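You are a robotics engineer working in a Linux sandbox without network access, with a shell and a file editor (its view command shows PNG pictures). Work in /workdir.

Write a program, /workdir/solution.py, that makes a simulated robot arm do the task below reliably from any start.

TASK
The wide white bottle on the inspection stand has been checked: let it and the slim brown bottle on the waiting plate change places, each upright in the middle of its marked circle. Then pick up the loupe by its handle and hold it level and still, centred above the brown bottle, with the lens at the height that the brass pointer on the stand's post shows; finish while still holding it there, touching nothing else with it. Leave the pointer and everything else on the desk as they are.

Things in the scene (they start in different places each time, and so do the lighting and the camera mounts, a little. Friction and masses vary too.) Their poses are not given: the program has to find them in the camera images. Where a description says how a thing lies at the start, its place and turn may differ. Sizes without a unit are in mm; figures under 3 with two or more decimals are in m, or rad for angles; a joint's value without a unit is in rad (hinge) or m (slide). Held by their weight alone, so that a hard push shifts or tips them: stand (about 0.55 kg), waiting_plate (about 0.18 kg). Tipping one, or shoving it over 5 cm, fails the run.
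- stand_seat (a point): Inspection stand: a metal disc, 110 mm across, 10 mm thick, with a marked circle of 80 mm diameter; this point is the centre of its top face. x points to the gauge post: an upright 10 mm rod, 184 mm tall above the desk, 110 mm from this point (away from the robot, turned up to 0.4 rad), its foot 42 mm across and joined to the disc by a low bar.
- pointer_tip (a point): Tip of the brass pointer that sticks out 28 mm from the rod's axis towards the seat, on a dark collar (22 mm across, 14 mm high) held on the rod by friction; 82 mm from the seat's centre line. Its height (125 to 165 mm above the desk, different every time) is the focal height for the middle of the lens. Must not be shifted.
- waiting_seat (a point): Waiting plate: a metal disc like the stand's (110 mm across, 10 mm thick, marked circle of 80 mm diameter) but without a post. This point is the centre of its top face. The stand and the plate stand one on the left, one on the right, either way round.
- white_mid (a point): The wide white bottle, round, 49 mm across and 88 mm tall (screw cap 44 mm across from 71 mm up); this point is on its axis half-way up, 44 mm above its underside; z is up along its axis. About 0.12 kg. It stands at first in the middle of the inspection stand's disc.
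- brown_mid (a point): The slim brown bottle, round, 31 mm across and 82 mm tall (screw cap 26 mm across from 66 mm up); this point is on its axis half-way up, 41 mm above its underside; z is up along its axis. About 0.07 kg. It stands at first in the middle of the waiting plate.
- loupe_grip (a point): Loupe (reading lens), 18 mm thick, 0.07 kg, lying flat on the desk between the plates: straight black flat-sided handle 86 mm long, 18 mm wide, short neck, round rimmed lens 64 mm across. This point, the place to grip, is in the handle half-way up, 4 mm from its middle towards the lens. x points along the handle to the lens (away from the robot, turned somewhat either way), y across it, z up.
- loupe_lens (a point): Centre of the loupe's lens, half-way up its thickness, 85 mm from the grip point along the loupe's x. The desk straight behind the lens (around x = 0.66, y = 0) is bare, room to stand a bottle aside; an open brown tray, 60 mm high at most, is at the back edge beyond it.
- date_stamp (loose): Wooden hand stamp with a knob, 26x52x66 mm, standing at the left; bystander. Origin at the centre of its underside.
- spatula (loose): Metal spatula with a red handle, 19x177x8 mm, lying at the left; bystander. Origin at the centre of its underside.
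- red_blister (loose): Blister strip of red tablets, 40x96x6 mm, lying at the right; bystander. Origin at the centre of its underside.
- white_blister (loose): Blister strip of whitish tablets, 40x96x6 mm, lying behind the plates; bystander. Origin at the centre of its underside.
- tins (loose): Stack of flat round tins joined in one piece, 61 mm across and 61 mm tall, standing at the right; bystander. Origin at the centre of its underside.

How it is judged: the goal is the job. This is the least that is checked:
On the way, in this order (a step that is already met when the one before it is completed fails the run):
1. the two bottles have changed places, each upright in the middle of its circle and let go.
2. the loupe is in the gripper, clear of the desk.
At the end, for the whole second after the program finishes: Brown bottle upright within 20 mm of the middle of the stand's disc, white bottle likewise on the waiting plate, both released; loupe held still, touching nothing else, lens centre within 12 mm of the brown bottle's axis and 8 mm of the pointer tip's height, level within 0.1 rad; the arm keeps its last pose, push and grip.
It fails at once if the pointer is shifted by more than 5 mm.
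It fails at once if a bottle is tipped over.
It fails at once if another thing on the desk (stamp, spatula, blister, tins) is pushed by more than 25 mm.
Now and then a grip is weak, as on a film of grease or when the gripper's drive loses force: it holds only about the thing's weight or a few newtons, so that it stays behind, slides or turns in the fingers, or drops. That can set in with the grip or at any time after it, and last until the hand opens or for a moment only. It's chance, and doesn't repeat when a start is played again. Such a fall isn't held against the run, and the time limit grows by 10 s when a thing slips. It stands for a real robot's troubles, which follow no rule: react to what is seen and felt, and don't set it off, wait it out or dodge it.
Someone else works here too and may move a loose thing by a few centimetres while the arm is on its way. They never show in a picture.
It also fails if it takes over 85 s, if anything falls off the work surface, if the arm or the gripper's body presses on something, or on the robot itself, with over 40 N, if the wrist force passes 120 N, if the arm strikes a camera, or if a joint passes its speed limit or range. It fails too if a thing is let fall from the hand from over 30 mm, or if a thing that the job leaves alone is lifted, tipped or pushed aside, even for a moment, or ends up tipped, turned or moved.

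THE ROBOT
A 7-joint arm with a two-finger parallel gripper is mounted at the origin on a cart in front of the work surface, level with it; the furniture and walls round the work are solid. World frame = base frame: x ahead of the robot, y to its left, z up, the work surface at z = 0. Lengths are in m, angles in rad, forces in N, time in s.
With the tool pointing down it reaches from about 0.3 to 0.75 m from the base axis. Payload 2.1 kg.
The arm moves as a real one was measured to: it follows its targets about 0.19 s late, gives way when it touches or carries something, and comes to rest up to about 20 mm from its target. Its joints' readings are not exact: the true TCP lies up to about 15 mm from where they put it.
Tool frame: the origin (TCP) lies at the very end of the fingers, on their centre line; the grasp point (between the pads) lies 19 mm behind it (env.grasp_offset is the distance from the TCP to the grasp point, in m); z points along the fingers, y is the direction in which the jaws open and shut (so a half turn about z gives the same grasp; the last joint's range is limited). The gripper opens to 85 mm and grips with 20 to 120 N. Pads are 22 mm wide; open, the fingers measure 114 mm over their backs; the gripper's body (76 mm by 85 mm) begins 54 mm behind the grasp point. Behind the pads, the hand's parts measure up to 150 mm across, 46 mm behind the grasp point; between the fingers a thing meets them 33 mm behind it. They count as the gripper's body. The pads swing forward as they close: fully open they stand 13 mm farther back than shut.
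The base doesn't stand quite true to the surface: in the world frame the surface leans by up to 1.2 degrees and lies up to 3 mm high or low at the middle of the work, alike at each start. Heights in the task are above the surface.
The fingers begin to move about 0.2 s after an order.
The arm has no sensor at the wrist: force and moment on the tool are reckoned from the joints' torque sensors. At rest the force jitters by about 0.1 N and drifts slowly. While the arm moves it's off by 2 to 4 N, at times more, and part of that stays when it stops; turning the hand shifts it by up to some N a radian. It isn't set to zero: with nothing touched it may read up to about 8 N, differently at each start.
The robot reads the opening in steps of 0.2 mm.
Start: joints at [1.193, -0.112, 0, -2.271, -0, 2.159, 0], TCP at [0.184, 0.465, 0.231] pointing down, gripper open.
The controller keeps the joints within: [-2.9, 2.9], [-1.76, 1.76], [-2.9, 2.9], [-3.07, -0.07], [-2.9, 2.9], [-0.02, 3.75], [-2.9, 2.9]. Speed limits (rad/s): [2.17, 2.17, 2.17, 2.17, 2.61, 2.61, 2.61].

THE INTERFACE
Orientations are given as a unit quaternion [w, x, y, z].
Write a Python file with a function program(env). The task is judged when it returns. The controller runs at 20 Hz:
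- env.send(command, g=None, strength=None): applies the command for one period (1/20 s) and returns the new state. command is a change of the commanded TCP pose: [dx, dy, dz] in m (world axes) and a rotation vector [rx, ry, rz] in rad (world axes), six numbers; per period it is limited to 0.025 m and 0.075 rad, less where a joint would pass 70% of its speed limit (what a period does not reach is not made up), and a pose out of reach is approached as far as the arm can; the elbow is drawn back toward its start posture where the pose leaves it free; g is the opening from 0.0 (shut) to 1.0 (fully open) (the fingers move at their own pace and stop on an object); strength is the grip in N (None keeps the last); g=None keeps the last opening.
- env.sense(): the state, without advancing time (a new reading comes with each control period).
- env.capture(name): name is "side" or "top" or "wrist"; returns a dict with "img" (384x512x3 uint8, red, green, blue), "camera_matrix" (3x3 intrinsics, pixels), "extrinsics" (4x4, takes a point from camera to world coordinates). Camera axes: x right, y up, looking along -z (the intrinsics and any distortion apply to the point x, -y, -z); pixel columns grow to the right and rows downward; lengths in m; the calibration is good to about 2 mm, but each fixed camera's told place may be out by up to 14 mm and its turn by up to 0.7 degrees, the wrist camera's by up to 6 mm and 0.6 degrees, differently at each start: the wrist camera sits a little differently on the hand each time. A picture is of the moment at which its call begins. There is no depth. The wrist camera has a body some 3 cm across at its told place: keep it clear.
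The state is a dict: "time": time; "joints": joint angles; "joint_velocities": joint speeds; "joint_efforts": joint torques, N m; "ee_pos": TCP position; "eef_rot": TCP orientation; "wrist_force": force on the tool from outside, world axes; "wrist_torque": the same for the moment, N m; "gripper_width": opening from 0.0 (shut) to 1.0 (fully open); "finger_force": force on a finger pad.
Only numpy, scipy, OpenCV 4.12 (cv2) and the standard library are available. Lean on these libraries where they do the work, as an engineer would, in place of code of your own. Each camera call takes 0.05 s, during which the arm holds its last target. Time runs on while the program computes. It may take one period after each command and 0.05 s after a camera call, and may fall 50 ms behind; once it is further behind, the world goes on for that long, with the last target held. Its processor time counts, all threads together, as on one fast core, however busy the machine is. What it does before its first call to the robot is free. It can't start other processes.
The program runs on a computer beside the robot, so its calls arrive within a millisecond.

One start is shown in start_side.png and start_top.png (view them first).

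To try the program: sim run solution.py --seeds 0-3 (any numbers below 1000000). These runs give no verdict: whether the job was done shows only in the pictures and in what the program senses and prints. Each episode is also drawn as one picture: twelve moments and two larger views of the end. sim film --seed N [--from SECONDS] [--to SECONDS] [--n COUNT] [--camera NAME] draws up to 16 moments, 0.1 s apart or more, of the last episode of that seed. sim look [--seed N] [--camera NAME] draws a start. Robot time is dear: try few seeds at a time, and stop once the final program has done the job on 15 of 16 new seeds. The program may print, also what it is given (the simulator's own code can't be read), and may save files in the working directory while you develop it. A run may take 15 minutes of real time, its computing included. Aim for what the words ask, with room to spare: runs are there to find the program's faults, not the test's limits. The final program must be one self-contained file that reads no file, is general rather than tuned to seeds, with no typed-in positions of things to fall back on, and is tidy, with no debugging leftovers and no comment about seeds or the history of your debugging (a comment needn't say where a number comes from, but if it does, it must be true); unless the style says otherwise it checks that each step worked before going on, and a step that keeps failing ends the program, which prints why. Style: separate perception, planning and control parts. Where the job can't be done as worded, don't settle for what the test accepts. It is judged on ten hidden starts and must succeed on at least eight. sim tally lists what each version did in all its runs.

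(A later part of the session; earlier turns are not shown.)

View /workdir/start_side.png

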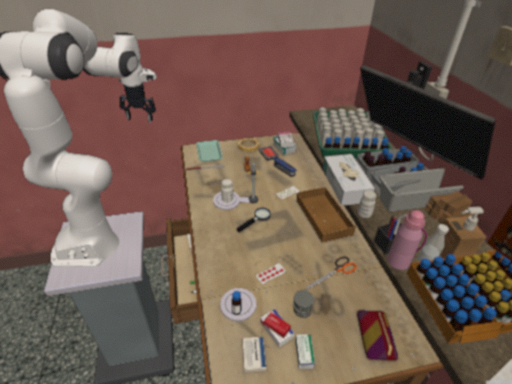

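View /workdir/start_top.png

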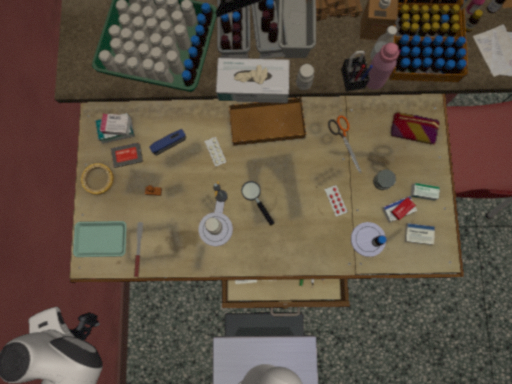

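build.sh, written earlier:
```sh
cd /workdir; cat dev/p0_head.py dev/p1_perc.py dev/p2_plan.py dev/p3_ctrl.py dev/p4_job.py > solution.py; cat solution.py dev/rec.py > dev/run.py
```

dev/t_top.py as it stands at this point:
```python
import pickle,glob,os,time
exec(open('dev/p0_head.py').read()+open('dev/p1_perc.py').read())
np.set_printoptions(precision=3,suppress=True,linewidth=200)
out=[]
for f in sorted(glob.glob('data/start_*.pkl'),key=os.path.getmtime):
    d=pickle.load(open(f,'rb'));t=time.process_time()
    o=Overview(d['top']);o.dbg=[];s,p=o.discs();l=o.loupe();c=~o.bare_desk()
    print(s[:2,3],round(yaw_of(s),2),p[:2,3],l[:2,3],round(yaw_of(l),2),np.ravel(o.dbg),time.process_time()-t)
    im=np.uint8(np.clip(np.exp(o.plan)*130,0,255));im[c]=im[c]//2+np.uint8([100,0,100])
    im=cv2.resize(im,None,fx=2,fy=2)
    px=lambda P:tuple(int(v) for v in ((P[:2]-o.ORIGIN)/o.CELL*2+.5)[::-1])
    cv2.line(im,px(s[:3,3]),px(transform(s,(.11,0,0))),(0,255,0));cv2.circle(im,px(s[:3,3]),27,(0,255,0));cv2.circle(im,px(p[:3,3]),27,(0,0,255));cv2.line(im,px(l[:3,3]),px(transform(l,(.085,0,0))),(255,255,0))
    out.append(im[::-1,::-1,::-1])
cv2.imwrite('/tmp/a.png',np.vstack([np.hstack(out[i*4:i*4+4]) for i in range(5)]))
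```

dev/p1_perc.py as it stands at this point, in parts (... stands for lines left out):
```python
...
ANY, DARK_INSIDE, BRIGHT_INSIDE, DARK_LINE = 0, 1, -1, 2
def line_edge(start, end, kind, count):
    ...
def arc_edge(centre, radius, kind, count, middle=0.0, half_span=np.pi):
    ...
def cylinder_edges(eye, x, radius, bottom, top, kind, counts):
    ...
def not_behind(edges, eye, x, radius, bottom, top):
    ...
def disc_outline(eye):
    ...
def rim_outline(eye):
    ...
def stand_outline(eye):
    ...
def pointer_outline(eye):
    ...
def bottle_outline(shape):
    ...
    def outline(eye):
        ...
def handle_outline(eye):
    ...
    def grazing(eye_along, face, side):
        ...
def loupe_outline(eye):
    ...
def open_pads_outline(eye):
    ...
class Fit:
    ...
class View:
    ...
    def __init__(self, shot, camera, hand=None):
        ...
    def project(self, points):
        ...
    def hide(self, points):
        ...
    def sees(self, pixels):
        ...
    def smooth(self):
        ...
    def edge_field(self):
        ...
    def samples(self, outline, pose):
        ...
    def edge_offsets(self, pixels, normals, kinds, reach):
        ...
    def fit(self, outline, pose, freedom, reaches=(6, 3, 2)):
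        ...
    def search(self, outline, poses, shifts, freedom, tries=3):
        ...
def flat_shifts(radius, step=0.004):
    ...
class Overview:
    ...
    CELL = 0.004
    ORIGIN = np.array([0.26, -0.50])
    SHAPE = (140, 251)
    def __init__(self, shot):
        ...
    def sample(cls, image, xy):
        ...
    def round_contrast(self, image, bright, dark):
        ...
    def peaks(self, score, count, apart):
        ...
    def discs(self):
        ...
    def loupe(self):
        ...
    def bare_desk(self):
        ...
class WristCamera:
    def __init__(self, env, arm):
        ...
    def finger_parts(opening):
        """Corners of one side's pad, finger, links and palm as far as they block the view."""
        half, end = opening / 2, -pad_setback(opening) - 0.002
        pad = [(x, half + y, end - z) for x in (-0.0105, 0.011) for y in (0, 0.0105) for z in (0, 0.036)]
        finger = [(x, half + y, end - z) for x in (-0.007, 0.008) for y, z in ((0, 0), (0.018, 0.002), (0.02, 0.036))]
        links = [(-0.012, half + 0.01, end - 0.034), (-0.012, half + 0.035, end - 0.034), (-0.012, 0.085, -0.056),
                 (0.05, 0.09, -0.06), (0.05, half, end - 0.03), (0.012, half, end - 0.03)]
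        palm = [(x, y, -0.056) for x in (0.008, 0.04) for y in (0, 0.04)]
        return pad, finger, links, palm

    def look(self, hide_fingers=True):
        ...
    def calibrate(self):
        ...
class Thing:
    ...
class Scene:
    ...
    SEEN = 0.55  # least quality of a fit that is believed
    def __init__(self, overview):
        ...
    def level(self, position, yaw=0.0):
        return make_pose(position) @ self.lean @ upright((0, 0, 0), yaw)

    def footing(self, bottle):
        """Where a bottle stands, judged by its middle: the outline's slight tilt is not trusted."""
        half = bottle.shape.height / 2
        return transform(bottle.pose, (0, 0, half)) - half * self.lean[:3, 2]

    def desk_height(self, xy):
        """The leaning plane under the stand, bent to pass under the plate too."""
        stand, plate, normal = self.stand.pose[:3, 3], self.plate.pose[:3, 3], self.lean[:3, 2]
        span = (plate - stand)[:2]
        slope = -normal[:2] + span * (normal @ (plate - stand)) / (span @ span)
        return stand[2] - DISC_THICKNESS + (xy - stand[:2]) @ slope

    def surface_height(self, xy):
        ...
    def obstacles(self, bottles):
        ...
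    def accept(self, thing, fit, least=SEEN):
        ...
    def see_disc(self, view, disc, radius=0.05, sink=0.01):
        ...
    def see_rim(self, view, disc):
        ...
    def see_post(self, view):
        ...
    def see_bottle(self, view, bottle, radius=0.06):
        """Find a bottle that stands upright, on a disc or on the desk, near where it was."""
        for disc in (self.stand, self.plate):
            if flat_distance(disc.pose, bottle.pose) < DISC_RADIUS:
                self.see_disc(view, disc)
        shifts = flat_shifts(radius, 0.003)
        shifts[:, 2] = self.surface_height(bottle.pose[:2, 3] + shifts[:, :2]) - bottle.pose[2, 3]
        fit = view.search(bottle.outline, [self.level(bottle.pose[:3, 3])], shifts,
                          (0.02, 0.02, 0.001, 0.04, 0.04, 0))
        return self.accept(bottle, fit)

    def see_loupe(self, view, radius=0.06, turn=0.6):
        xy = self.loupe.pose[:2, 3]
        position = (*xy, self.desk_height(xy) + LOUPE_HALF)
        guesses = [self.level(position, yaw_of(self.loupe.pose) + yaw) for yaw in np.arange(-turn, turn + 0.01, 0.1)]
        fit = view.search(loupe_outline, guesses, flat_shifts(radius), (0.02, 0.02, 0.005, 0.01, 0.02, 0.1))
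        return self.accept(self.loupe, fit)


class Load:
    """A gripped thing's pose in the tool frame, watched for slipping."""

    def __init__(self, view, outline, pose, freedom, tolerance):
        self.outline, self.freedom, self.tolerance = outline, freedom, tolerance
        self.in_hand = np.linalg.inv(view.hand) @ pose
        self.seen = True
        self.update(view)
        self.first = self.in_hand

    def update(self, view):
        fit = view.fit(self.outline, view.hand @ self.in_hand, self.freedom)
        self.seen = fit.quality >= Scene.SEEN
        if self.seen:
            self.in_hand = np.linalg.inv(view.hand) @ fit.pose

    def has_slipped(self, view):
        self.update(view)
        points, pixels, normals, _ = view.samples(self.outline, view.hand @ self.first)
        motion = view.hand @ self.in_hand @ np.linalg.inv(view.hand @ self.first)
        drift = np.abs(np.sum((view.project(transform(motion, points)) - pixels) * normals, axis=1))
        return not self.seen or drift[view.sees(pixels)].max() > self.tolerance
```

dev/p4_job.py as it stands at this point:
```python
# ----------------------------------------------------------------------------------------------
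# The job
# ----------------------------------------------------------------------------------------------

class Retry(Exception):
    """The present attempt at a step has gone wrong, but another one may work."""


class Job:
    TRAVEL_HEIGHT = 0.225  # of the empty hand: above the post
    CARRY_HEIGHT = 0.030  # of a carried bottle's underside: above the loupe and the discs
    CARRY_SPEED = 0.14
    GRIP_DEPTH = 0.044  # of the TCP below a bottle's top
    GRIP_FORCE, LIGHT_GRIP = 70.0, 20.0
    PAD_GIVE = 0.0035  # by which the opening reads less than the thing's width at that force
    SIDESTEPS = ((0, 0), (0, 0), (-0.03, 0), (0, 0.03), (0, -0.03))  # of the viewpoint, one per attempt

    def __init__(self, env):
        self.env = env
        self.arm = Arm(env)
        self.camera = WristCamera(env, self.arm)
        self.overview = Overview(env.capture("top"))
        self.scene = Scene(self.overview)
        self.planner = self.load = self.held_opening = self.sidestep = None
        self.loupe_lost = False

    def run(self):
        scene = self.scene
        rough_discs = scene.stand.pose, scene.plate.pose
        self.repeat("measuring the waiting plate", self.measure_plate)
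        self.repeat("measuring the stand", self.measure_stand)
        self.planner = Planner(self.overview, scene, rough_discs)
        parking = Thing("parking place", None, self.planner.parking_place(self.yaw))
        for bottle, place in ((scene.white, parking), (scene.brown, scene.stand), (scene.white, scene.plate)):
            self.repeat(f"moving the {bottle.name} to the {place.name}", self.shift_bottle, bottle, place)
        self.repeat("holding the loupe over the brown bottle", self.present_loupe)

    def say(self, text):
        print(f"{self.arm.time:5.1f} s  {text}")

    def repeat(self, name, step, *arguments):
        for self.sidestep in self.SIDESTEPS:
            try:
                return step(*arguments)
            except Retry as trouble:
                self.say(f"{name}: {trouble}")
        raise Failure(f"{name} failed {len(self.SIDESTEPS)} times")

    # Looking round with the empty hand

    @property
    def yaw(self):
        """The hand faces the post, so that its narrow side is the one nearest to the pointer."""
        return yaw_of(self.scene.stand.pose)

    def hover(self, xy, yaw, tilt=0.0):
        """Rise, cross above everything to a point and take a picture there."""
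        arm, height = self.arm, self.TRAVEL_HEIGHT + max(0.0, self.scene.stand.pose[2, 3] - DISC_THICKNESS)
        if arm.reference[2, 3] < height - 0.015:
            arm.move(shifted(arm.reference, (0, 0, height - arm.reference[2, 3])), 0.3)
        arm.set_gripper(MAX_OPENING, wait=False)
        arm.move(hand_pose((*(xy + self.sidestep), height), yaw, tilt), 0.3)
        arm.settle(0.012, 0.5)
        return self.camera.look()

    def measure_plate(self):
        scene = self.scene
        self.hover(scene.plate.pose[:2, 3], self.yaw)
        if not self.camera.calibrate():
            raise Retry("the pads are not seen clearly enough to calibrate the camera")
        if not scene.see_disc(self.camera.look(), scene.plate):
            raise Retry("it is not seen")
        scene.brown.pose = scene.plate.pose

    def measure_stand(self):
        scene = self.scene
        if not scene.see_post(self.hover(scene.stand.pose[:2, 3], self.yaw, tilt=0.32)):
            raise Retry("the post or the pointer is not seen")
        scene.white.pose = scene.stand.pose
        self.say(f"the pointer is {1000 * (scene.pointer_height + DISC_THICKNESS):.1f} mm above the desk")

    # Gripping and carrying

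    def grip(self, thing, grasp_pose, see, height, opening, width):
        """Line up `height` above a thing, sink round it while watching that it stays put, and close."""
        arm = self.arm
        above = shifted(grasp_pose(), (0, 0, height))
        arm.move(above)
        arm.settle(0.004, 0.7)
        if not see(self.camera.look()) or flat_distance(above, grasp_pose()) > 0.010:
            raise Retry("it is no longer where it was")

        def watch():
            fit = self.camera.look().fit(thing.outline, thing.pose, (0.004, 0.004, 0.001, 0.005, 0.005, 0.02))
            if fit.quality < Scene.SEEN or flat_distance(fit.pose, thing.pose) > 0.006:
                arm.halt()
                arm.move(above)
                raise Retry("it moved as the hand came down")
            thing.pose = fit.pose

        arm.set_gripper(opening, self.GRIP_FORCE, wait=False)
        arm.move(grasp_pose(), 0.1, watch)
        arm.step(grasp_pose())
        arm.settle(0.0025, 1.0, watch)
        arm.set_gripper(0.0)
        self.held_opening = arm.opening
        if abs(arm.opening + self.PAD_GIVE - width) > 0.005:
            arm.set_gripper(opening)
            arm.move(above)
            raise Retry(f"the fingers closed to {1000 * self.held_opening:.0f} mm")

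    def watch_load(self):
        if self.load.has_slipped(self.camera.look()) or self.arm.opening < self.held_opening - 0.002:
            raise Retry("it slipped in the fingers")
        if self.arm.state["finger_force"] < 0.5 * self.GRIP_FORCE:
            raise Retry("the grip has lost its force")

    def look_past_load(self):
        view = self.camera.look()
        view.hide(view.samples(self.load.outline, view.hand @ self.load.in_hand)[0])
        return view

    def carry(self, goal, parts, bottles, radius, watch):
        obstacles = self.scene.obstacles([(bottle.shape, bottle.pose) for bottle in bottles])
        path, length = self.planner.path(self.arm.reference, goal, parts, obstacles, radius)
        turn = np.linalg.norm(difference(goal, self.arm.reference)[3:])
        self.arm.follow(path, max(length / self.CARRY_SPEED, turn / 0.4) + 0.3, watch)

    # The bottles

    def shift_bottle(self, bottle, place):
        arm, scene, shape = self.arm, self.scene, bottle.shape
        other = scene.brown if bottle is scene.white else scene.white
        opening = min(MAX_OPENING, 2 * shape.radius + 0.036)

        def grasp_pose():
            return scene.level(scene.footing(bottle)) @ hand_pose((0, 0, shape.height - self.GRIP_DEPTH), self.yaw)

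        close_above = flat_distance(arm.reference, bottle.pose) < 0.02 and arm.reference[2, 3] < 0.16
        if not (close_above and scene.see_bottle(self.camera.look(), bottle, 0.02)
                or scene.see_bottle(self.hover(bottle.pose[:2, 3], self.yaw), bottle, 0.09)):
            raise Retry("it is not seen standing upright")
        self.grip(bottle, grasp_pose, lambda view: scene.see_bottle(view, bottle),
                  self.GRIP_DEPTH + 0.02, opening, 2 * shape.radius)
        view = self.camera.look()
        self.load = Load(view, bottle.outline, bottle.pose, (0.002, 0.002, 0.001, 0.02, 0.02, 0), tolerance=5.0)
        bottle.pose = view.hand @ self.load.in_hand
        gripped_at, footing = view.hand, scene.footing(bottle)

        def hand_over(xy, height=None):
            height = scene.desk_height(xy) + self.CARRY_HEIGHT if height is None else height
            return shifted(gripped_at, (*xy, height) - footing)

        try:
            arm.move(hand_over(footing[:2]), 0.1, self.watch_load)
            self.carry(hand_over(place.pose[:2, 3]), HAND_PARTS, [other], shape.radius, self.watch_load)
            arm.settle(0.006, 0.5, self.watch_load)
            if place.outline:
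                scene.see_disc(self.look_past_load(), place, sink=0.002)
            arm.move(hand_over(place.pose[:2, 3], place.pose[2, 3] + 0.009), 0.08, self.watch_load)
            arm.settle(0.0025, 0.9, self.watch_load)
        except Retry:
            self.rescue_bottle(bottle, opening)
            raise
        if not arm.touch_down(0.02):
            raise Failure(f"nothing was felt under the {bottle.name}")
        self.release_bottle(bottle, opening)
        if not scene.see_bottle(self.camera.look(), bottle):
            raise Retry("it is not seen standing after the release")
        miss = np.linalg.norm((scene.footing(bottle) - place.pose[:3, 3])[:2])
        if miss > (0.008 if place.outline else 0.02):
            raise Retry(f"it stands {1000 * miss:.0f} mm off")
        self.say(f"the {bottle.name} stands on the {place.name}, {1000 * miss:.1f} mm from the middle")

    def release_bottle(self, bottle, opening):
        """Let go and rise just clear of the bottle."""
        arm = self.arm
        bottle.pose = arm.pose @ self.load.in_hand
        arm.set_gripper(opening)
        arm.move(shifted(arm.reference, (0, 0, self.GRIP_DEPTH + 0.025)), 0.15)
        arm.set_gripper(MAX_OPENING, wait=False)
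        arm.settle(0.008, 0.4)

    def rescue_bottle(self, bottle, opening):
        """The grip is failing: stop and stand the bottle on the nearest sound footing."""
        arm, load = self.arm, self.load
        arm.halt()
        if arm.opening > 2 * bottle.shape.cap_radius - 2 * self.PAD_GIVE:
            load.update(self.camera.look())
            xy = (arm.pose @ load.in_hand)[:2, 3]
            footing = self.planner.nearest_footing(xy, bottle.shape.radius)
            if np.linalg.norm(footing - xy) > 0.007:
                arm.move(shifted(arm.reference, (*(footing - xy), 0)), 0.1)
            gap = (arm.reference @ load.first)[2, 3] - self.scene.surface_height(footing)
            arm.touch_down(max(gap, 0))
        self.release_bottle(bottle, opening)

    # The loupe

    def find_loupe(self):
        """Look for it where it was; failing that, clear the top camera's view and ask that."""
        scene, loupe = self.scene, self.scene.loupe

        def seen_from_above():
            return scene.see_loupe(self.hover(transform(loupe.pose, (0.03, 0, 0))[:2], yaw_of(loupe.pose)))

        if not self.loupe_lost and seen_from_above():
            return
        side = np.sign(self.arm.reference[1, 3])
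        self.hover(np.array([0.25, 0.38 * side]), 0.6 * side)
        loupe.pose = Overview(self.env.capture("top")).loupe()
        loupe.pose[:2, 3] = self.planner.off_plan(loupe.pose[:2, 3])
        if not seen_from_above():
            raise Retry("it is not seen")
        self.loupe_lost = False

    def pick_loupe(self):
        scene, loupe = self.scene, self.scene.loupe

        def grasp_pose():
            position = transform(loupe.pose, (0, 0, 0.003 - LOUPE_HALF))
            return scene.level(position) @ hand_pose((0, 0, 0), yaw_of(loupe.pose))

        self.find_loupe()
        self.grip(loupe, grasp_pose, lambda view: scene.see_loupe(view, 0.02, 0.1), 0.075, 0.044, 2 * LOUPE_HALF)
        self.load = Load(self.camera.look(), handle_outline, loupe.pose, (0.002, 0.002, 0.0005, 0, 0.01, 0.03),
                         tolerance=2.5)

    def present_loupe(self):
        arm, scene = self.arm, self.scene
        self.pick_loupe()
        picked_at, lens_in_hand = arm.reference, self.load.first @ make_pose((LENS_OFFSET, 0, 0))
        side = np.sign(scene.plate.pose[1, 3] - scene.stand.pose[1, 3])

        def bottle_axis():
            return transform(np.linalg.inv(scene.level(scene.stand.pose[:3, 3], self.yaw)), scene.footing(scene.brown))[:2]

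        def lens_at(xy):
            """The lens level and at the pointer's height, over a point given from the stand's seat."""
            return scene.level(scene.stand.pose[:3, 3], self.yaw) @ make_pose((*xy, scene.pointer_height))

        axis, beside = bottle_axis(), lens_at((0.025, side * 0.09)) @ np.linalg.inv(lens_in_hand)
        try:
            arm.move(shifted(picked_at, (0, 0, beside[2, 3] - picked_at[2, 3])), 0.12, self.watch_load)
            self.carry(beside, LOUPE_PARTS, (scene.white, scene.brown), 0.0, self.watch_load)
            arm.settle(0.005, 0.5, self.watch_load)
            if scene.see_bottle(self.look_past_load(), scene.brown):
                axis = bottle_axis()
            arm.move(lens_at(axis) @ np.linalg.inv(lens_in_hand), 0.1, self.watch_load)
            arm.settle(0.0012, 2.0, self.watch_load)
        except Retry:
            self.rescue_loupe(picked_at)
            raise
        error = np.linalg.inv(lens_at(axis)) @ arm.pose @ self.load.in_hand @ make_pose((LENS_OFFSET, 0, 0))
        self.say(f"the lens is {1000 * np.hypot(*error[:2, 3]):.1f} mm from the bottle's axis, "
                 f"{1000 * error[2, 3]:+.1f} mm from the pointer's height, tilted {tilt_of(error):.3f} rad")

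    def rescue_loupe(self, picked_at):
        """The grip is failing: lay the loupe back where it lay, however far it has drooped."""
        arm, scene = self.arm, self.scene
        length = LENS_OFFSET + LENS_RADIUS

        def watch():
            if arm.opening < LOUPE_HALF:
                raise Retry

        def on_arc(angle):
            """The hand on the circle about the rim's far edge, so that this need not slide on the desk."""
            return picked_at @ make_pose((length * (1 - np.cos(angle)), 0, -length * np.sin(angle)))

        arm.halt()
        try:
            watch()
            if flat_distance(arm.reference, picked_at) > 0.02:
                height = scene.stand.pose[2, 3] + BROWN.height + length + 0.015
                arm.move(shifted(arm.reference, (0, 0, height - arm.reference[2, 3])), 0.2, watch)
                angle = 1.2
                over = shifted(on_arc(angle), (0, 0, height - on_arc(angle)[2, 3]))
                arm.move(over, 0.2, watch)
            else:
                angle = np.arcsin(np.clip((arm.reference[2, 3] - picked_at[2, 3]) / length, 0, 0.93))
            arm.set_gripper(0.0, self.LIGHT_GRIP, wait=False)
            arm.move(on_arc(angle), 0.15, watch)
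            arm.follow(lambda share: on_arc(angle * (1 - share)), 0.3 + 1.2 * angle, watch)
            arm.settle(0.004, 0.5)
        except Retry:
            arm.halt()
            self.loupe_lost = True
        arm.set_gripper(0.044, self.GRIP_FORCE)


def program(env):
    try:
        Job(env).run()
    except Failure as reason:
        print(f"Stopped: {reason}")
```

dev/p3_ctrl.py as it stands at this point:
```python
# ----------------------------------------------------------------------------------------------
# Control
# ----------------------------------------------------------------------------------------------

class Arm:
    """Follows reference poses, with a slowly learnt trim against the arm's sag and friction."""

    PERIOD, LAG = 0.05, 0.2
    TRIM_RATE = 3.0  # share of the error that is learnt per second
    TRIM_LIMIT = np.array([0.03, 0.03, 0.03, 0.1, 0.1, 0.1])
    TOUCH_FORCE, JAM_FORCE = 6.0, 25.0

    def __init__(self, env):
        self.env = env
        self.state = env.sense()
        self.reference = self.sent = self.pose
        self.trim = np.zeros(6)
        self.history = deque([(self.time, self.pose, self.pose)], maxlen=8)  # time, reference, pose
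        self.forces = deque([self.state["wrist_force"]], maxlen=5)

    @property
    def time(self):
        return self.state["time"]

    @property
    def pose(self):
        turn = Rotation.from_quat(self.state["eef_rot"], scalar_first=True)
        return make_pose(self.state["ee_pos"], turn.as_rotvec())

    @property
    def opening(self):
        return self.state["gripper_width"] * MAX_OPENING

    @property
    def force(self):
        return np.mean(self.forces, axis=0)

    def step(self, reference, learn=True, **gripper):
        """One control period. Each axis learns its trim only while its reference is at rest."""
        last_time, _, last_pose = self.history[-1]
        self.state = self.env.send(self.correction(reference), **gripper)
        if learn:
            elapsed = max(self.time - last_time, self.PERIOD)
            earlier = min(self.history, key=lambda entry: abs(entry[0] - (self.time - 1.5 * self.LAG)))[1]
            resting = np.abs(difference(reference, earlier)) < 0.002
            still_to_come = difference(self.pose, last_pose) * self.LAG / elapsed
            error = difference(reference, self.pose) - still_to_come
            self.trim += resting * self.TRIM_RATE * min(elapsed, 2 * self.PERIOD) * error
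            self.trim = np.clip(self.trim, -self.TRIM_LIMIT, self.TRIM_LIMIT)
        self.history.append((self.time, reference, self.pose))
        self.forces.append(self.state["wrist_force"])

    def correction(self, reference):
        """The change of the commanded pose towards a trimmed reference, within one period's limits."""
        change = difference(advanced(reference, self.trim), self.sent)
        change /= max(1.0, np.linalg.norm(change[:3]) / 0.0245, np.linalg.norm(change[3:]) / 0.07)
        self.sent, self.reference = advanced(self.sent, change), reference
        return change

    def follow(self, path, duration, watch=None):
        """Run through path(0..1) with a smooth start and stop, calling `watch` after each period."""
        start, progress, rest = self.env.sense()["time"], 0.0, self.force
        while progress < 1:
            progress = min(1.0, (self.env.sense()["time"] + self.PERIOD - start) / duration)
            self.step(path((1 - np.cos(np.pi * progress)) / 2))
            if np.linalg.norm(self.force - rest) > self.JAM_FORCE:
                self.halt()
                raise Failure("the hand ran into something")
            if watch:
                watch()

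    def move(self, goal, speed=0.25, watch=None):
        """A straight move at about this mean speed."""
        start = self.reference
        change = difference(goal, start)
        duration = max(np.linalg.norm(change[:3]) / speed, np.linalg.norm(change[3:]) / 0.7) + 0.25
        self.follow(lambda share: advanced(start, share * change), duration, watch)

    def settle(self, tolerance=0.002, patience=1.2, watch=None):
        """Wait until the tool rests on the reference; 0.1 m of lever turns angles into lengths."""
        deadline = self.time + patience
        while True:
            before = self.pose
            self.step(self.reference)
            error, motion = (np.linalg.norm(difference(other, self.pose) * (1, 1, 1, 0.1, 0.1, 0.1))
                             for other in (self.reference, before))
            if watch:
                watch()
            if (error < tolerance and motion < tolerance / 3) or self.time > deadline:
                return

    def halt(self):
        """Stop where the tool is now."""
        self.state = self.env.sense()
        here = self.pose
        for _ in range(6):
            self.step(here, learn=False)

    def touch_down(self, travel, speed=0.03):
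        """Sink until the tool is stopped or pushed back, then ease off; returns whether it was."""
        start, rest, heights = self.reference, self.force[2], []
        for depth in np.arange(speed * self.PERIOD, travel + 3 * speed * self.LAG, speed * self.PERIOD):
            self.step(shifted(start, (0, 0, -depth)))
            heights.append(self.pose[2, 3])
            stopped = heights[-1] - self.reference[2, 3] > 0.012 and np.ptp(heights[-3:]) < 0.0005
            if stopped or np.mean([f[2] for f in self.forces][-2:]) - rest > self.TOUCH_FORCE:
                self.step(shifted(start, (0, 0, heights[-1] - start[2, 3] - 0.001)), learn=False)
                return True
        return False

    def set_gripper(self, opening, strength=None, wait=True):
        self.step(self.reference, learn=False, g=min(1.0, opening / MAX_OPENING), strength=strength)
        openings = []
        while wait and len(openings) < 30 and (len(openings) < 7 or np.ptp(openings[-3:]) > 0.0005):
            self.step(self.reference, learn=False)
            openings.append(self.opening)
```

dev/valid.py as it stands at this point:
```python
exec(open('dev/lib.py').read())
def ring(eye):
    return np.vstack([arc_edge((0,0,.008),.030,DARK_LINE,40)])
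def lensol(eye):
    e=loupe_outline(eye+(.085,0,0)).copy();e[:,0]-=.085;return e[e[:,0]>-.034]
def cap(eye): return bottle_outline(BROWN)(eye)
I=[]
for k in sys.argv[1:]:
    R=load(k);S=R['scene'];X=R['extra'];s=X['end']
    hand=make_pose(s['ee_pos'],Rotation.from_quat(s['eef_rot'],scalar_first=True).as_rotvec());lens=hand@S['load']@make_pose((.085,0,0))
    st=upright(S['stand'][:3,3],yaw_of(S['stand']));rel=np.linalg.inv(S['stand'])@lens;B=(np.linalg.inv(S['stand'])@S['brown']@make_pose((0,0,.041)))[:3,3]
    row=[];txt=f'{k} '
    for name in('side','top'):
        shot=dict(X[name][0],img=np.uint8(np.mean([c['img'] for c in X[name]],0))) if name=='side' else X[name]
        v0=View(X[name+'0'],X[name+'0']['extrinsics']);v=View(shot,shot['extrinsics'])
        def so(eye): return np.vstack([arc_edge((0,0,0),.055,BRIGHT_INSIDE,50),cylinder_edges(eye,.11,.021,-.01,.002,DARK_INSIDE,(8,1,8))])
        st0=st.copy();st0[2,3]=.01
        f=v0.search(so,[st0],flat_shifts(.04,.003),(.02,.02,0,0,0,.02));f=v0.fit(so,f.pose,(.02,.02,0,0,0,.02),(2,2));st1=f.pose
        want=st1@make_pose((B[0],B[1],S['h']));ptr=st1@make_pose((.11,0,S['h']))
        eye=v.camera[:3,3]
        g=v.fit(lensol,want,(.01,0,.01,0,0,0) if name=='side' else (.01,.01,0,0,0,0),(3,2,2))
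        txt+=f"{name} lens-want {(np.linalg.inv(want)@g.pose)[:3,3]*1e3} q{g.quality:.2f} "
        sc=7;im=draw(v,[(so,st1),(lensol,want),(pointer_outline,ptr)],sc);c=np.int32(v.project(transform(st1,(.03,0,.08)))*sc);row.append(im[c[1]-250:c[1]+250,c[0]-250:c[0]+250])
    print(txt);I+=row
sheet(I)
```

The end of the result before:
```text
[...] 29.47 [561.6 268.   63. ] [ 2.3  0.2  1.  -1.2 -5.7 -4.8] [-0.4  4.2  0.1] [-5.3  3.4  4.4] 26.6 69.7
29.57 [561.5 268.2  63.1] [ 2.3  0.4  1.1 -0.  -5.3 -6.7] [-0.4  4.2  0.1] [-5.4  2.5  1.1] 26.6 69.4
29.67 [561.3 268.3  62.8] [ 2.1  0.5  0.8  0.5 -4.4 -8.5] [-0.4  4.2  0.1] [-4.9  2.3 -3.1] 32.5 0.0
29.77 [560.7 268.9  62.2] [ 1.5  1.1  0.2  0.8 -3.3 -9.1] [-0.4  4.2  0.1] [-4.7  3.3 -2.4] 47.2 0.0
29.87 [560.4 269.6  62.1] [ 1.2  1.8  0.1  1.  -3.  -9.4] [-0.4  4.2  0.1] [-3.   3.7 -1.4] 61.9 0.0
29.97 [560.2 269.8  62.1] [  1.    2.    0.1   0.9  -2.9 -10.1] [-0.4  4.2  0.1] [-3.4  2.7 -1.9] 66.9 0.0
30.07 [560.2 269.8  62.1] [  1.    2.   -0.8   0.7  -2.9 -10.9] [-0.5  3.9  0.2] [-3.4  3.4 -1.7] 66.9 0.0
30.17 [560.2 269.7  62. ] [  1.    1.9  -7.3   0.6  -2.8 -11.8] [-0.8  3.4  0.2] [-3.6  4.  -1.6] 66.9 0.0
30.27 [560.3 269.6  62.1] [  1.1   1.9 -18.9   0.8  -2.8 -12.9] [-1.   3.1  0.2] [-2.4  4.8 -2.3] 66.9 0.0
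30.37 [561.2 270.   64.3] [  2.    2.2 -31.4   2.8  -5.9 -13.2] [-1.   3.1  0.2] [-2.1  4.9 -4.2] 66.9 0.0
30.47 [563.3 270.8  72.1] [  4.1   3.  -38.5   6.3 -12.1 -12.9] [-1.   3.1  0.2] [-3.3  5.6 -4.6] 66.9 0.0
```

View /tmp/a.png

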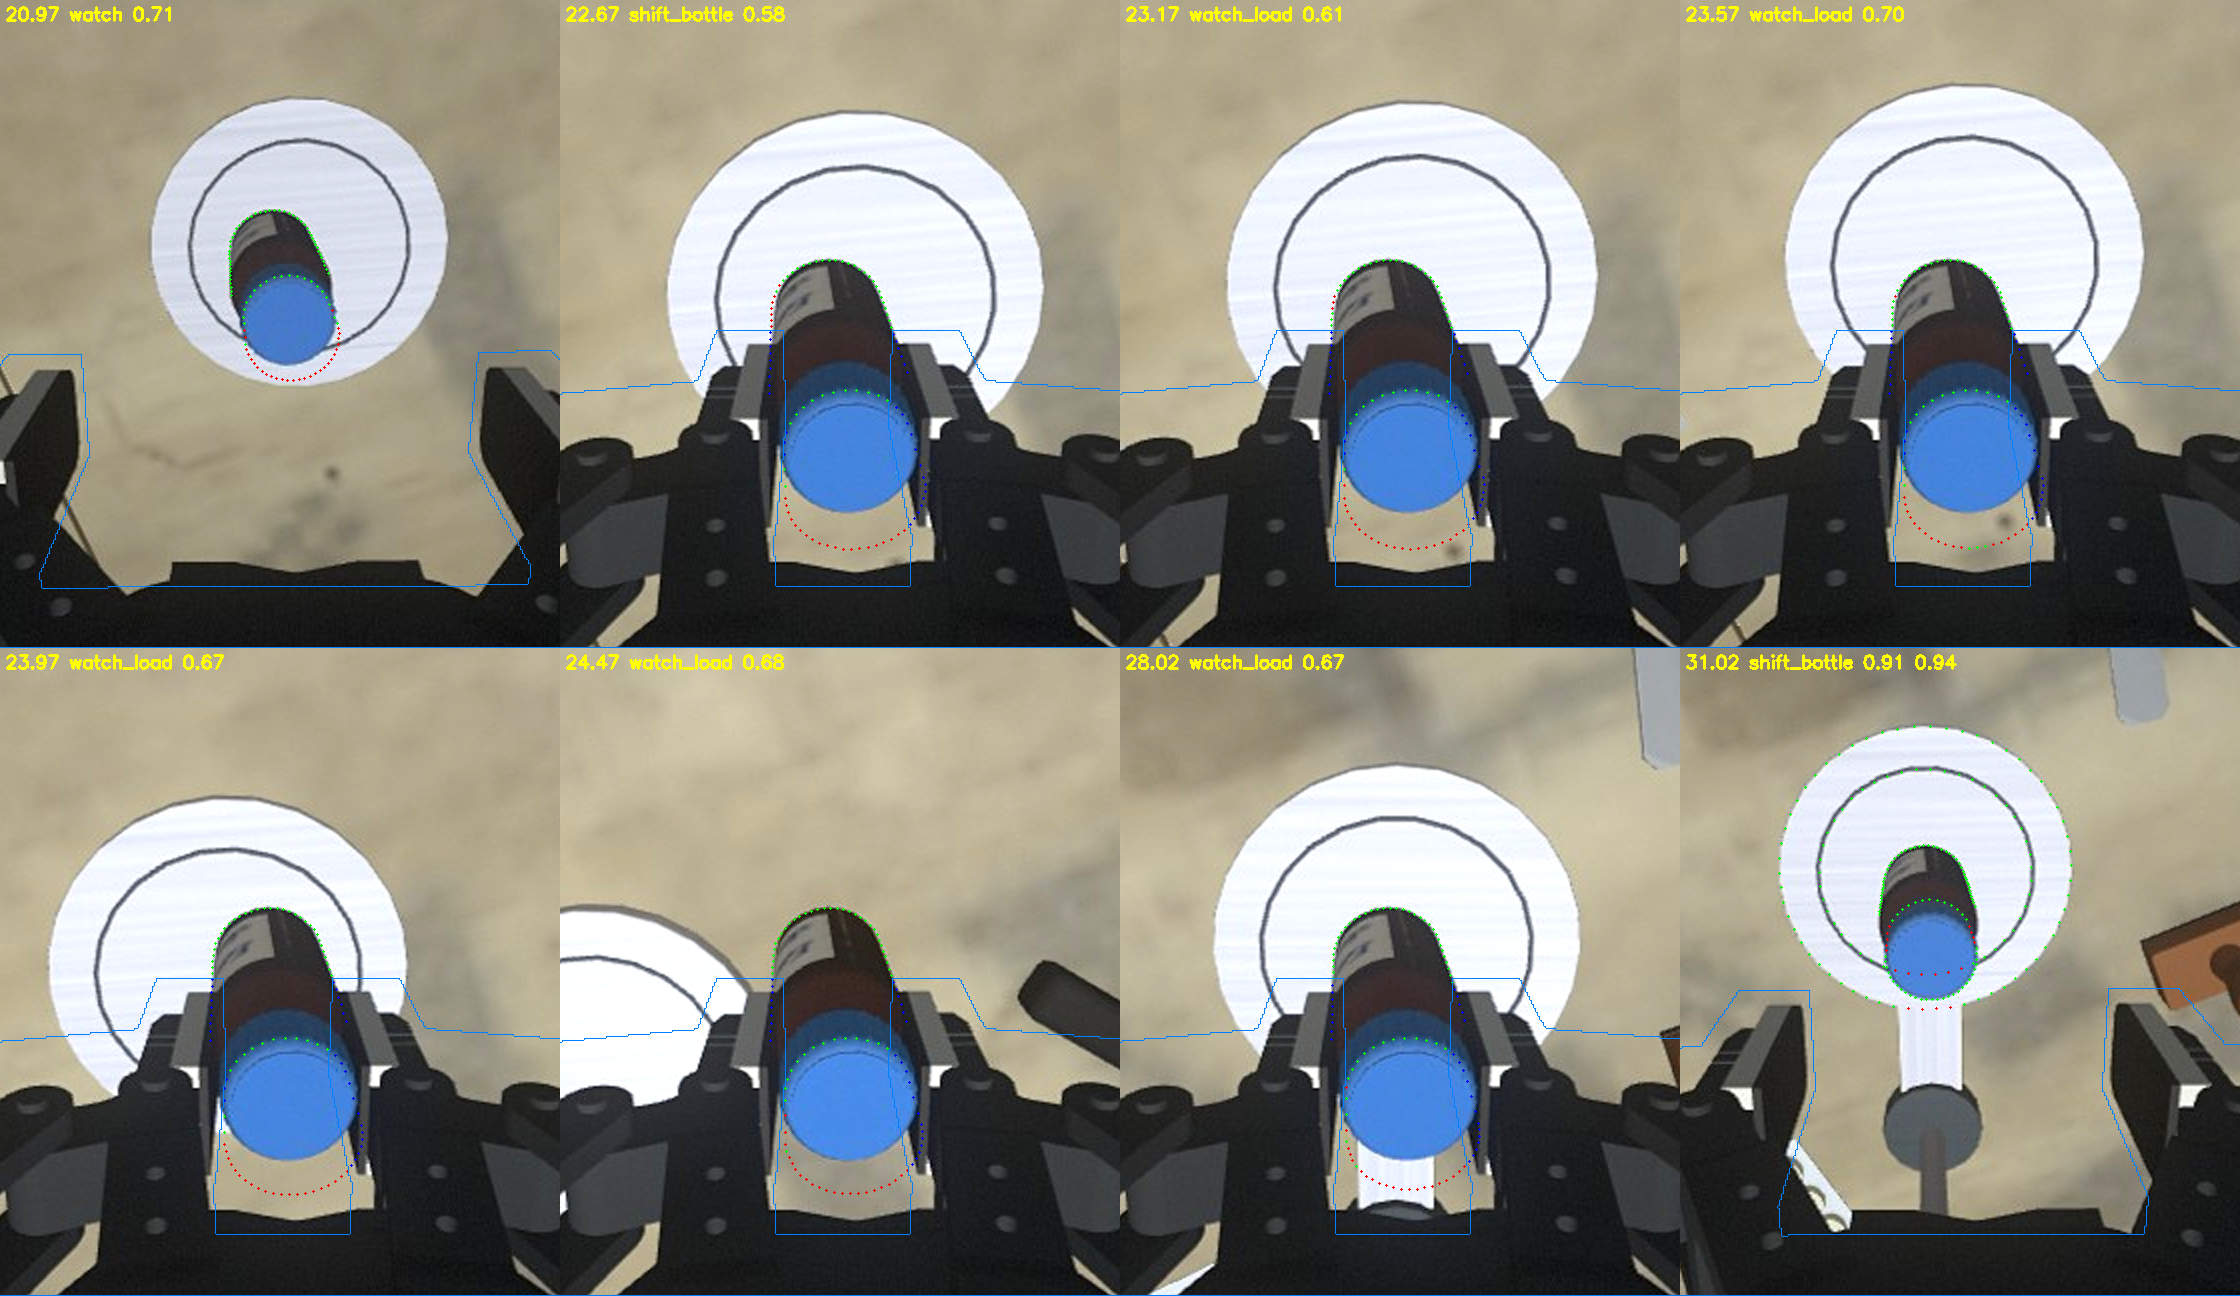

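```bash
cd /workdir; python3 - <<'E'
exec(open('dev/ed.py').read())
s=open('dev/p1_perc.py').read()
s=between(s,"        fit = view.search(bottle.outline, [self.level","    def see_loupe",'''        freedom = (0.02, 0.02, 0.001, 0.04, 0.04, 0)
        fits = [view.search(bottle.outline, [self.level(bottle.pose[:3, 3])], shifts, freedom)]
        # The bottles' caps sit a little askew, so try leaning each way about the base and about the top.
        for pivot in (0, bottle.shape.height):
            point = transform(fits[0].pose, (0, 0, pivot))
            for lean in ((0.05, 0, 0), (-0.05, 0, 0), (0, 0.05, 0), (0, -0.05, 0)):
                guess = self.level(point) @ make_pose((0, 0, 0), lean) @ make_pose((0, 0, -pivot))
                if max(fit.quality for fit in fits) < 0.9:
                    fits.append(view.fit(bottle.outline, guess, freedom))
        return self.accept(bottle, max(fits, key=lambda fit: fit.quality))

''')
s=between(s,"class Load:","# ZZZ","") if 0 else s[:s.index("class Load:")]+'''class Load:
    """A gripped thing's pose in the tool frame, watched for slipping."""

    def __init__(self, view, outline, pose, freedom, tolerance):
        self.outline, self.freedom, self.tolerance = outline, freedom, tolerance  # the tolerance in pixels
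        fit = view.fit(outline, view.fit(outline, pose, freedom, (8, 6, 3)).pose, freedom)
        self.gripped = self.in_hand = np.linalg.inv(view.hand) @ fit.pose
        self.least_quality = 0.7 * fit.quality

    def has_slipped(self, view):
        expected = view.hand @ self.gripped
        fit = view.fit(self.outline, expected, self.freedom, (8, 4, 2))
        if fit.quality < self.least_quality:
            return True
        self.in_hand = np.linalg.inv(view.hand) @ fit.pose
        points, pixels, normals, _ = view.samples(self.outline, expected)
        moved = view.project(transform(fit.pose @ np.linalg.inv(expected), points))
        return np.abs(np.sum((moved - pixels) * normals, axis=1))[view.sees(pixels)].max() > self.tolerance


'''
s=sub(s,"palm = [(x, y, -0.056) for x in (0.008, 0.04)","palm = [(x, y, -0.056) for x in (0.0065, 0.04)")
open('dev/p1_perc.py','w').write(s)

s=open('dev/p4_job.py').read()
s=between(s,"    def grip(self","        arm.set_gripper(0.0)\n",'''    def grip(self, thing, grasp_pose, see, height, opening, width):
        """Line up `height` above a thing, sink round it while watching that it stays put, and close."""
        arm = self.arm
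        above = shifted(grasp_pose(), (0, 0, height))
        if flat_distance(arm.reference, above) > 0.007 or arm.reference[2, 3] > above[2, 3]:
            arm.rise_to(above[2, 3])
            arm.move(above)
            arm.settle(0.004, 0.5)
            if not see(self.camera.look()) or flat_distance(above, grasp_pose()) > 0.010:
                raise Retry("it is no longer where it was")
        seen_at = thing.pose

        def watch():
            fit = self.camera.look().fit(thing.outline, seen_at, (0.004, 0.004, 0.001, 0.01, 0.01, 0.02), (8, 4, 2))
            if fit.quality < Scene.SEEN or flat_distance(fit.pose, seen_at) > 0.007:
                arm.halt()
                arm.move(above)
                raise Retry("it moved as the hand came down")
            thing.pose = fit.pose

        arm.set_gripper(opening, self.GRIP_FORCE, wait=False)
        arm.move(grasp_pose(), 0.1, watch)
        arm.step(grasp_pose())
        arm.settle(0.003, 0.8, watch)
''')
s=sub(s,'''        if arm.reference[2, 3] < height - 0.015:
            arm.move(shifted(arm.reference, (0, 0, height - arm.reference[2, 3])), 0.3)
''','''        arm.rise_to(height - 0.01)
''')
s=between(s,"    def shift_bottle","    # The loupe",'''    def shift_bottle(self, bottle, place):
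        arm, scene = self.arm, self.scene
        at_hand = flat_distance(arm.reference, bottle.pose) < 0.02 and arm.reference[2, 3] < 0.16
        if not (at_hand and scene.see_bottle(self.camera.look(), bottle, 0.02)
                or scene.see_bottle(self.hover(bottle.pose[:2, 3], self.yaw), bottle, 0.09)):
            raise Retry("it is not seen standing upright")
        allowed = self.CENTRED if place.outline else self.PARKED
        if scene.miss(bottle, place) > allowed:
            self.move_bottle(bottle, place)
        arm.rise_to(bottle.pose[2, 3] + bottle.shape.height + 0.025)
        arm.set_gripper(MAX_OPENING, wait=False)
        arm.settle(0.012, 0.3)
        if not scene.see_bottle(self.camera.look(), bottle):
            raise Retry("it is not seen standing after the release")
        miss = scene.miss(bottle, place)
        if miss > allowed:
            raise Retry(f"it stands {1000 * miss:.0f} mm off")
        self.say(f"the {bottle.name} stands on the {place.name}, {1000 * miss:.1f} mm from the middle")

    def move_bottle(self, bottle, place):
        arm, scene, shape = self.arm, self.scene, bottle.shape
        other = scene.brown if bottle is scene.white else scene.white
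        opening = min(MAX_OPENING, 2 * shape.radius + 0.036)

        def grasp_pose():
            return scene.level(scene.footing(bottle)) @ hand_pose((0, 0, shape.height - self.GRIP_DEPTH), self.yaw)

        self.grip(bottle, grasp_pose, lambda view: scene.see_bottle(view, bottle),
                  self.GRIP_DEPTH + 0.02, opening, 2 * shape.radius)
        view = self.camera.look()
        self.load = Load(view, bottle.outline, bottle.pose, (0.003, 0.003, 0.0005, 0.03, 0.03, 0), tolerance=5.0)
        bottle.pose = view.hand @ self.load.gripped
        gripped_at, footing = view.hand, scene.footing(bottle)

        def hand_over(xy, height=None):
            height = scene.desk_height(xy) + self.CARRY_HEIGHT if height is None else height
            return shifted(gripped_at, (*xy, height) - footing)

        try:
            arm.move(hand_over(footing[:2]), 0.1, self.watch_load)
            self.carry(hand_over(place.pose[:2, 3]), HAND_PARTS, [other], shape.radius)
            arm.settle(0.008, 0.3, self.watch_load)
            if place.outline:
                scene.see_disc(self.look_past_load(), place, sink=0.002)
            arm.move(hand_over(place.pose[:2, 3], place.pose[2, 3] + 0.009), 0.08, self.watch_load)
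            arm.settle(0.003 if place.outline else 0.006, 0.7, self.watch_load)
        except Retry:
            self.rescue_bottle(bottle)
            raise
        else:
            if not arm.touch_down(0.02):
                raise Failure(f"nothing was felt under the {bottle.name}")
        bottle.pose = arm.pose @ self.load.in_hand
        arm.set_gripper(opening)

    def rescue_bottle(self, bottle):
        """The grip is failing: stop, stand the bottle on the nearest sound footing and let go."""
        arm, load = self.arm, self.load
        arm.halt()
        if arm.opening > 2 * (bottle.shape.cap_radius - self.PAD_GIVE):
            xy = (arm.pose @ load.in_hand)[:2, 3]
            footing = self.planner.nearest_footing(xy, bottle.shape.radius)
            if np.linalg.norm(footing - xy) > 0.007:
                arm.move(shifted(arm.reference, (*(footing - xy), 0)), 0.1)
            gap = (arm.reference @ load.gripped)[2, 3] - self.scene.surface_height(footing)
            arm.touch_down(max(gap, 0))
        bottle.pose = arm.pose @ load.in_hand
        arm.set_gripper(min(MAX_OPENING, 2 * bottle.shape.radius + 0.036))

''')
s=sub(s,"def carry(self, goal, parts, bottles, radius, watch):","def carry(self, goal, parts, bottles, radius):")
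s=sub(s,"turn / 0.4) + 0.3, watch)","turn / 0.4) + 0.3, self.watch_load)")
s=sub(s,"scene.brown), 0.0, self.watch_load)","scene.brown), 0.0)")
s=sub(s,"    SIDESTEPS =","    CENTRED, PARKED = 0.008, 0.015  # how far a bottle may stand from the middle of a disc, or of its parking place\n    SIDESTEPS =")
s=s.replace("self.load.first","self.load.gripped")
s=sub(s,'''            arm.settle(0.005, 0.5, self.watch_load)
            if scene.see_bottle''','''            arm.settle(0.012, 0.2, self.watch_load)
            if scene.see_bottle''')
s=sub(s,'''            arm.settle(0.0012, 2.0, self.watch_load)
''','''            arm.settle(0.005, 0.4, self.watch_load)
            if not scene.see_rim(self.look_past_load(), scene.stand):
                self.say("the stand's edge is not seen past the hand; going by the look from beside it")
            arm.move(lens_at(axis) @ np.linalg.inv(lens_in_hand), 0.1, self.watch_load)
            arm.settle(0.0015, 2.0, self.watch_load)
''')
open('dev/p4_job.py','w').write(s)
s=open('dev/p3_ctrl.py').read()
s=sub(s,"    def settle(",'''    def rise_to(self, height):
        if height > self.reference[2, 3]:
            self.move(shifted(self.reference, (0, 0, height - self.reference[2, 3])))

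    def settle(''')
open('dev/p3_ctrl.py','w').write(s)
s=open('dev/p1_perc.py').read()
s=sub(s,"    def desk_height(",'''    def miss(self, bottle, place):
        return np.linalg.norm(self.footing(bottle)[:2] - place.pose[:2, 3])

    def desk_height(''')
open('dev/p1_perc.py','w').write(s)
E
sh dev/build.sh; cat > dev/summ.py <<'E'
exec(open('dev/lib.py').read())
np.set_printoptions(precision=2)
for k in sys.argv[1:]:
    R=load(k);Q={}
    for r in R['views']:
        best={}
        for n,p,q in r['fits']: best[n]=max(best.get(n,0),q)
        for n,q in best.items(): Q.setdefault((r['by'][:7],n[:5]),[]).append(q)
    print(k,' '.join(f'{a}/{b}:{min(v):.2f}' for (a,b),v in Q.items() if min(v)<.8))
E
sim run dev/run.py --seeds 4-9
```

```text
seed 4: ran (61.46 s, 0.51 s of it while the program computed)
  peaks (forces smoothed over 0.04 s; joint_speed as a share of its limit): {'wrist_N': 10.86, 'joint_speed': 0.41}
  printed:
      5.0 s  the pointer is 164.4 mm above the desk
     15.1 s  the white bottle stands on the parking place, 4.4 mm from the middle
     29.2 s  the brown bottle stands on the stand, 2.1 mm from the middle
     36.8 s  moving the white bottle to the waiting plate: the grip has lost its force
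     46.0 s  the white bottle stands on the waiting plate, 3.0 mm from the middle
     59.8 s  the lens is 0.5 mm from the bottle's axis, +0.7 mm from the pointer's height, tilted 0.002 rad
    rec 51108
seed 5: ran (59.84 s, 0.44 s of it while the program computed)
  peaks (forces smoothed over 0.04 s; joint_speed as a share of its limit): {'wrist_N': 11.66, 'joint_speed': 0.51}
  printed:
      4.6 s  the pointer is 147.1 mm above the desk
     15.6 s  the white bottle stands on the parking place, 4.4 mm from the middle
     23.3 s  moving the brown bottle to the stand: the grip has lost its force
     33.5 s  the brown bottle stands on the stand, 2.3 mm from the middle
     46.1 s  the white bottle stands on the waiting plate, 1.8 mm from the middle
     58.1 s  the lens is 1.0 mm from the bottle's axis, -1.2 mm from the pointer's height, tilted 0.002 rad
    rec 08445
seed 6: ran (54.93 s, 0.53 s of it while the program computed)
  peaks (forces smoothed over 0.04 s; joint_speed as a share of its limit): {'wrist_N': 8.51, 'joint_speed': 0.4}
  printed:
      4.9 s  the pointer is 135.3 mm above the desk
     14.6 s  the white bottle stands on the parking place, 3.4 mm from the middle
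     28.8 s  the brown bottle stands on the stand, 1.5 mm from the middle
     41.6 s  the white bottle stands on the waiting plate, 3.1 mm from the middle
     53.2 s  the lens is 0.5 mm from the bottle's axis, -1.4 mm from the pointer's height, tilted 0.002 rad
    rec 51819
seed 7: ran (59.0 s, 0.5 s of it while the program computed)
  peaks (forces smoothed over 0.04 s; joint_speed as a share of its limit): {'wrist_N': 9.84, 'joint_speed': 0.36}
  printed:
      4.6 s  the pointer is 157.6 mm above the desk
     15.1 s  the white bottle stands on the parking place, 2.7 mm from the middle
     22.7 s  moving the brown bottle to the stand: the grip has lost its force
     32.5 s  the brown bottle stands on the stand, 4.0 mm from the middle
     44.9 s  the white bottle stands on the waiting plate, 2.3 mm from the middle
     57.3 s  the lens is 1.2 mm from the bottle's axis, -0.0 mm from the pointer's height, tilted 0.004 rad
    rec 02742
seed 8: ran (57.93 s, 0.23 s of it while the program computed)
  peaks (forces smoothed over 0.04 s; joint_speed as a share of its limit): {'wrist_N': 8.17, 'joint_speed': 0.47}; upsets: ['loupe was moved 16 mm at 12.3 s']
  printed:
      5.3 s  the pointer is 149.5 mm above the desk
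     16.2 s  the white bottle stands on the parking place, 3.3 mm from the middle
     30.9 s  the brown bottle stands on the stand, 1.8 mm from the middle
     43.7 s  the white bottle stands on the waiting plate, 2.6 mm from the middle
     56.3 s  the lens is 1.4 mm from the bottle's axis, +0.2 mm from the pointer's height, tilted 0.005 rad
    rec 09174
seed 9: ran (55.48 s, 0.23 s of it while the program computed)
  peaks (forces smoothed over 0.04 s; joint_speed as a share of its limit): {'wrist_N': 9.22, 'joint_speed': 0.46}; upsets: ['loupe was moved 22 mm at 10.7 s']
  printed:
      4.3 s  the pointer is 154.9 mm above the desk
     16.5 s  the white bottle stands on the parking place, 2.8 mm from the middle
     29.8 s  the brown bottle stands on the stand, 1.5 mm from the middle
     41.0 s  the white bottle stands on the waiting plate, 2.6 mm from the middle
     53.8 s  the lens is 2.2 mm from the bottle's axis, +0.5 mm from the pointer's height, tilted 0.007 rad
    rec 27206
seed 4 drawn, picture: /workdir/pics/film_37_4.png
seed 5 drawn, picture: /workdir/pics/film_37_5.png
seed 6 drawn, picture: /workdir/pics/film_37_6.png
seed 7 drawn, picture: /workdir/pics/film_37_7.png
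seed 8 drawn, picture: /workdir/pics/film_37_8.png
seed 9 drawn, picture: /workdir/pics/film_37_9.png
6 run
```

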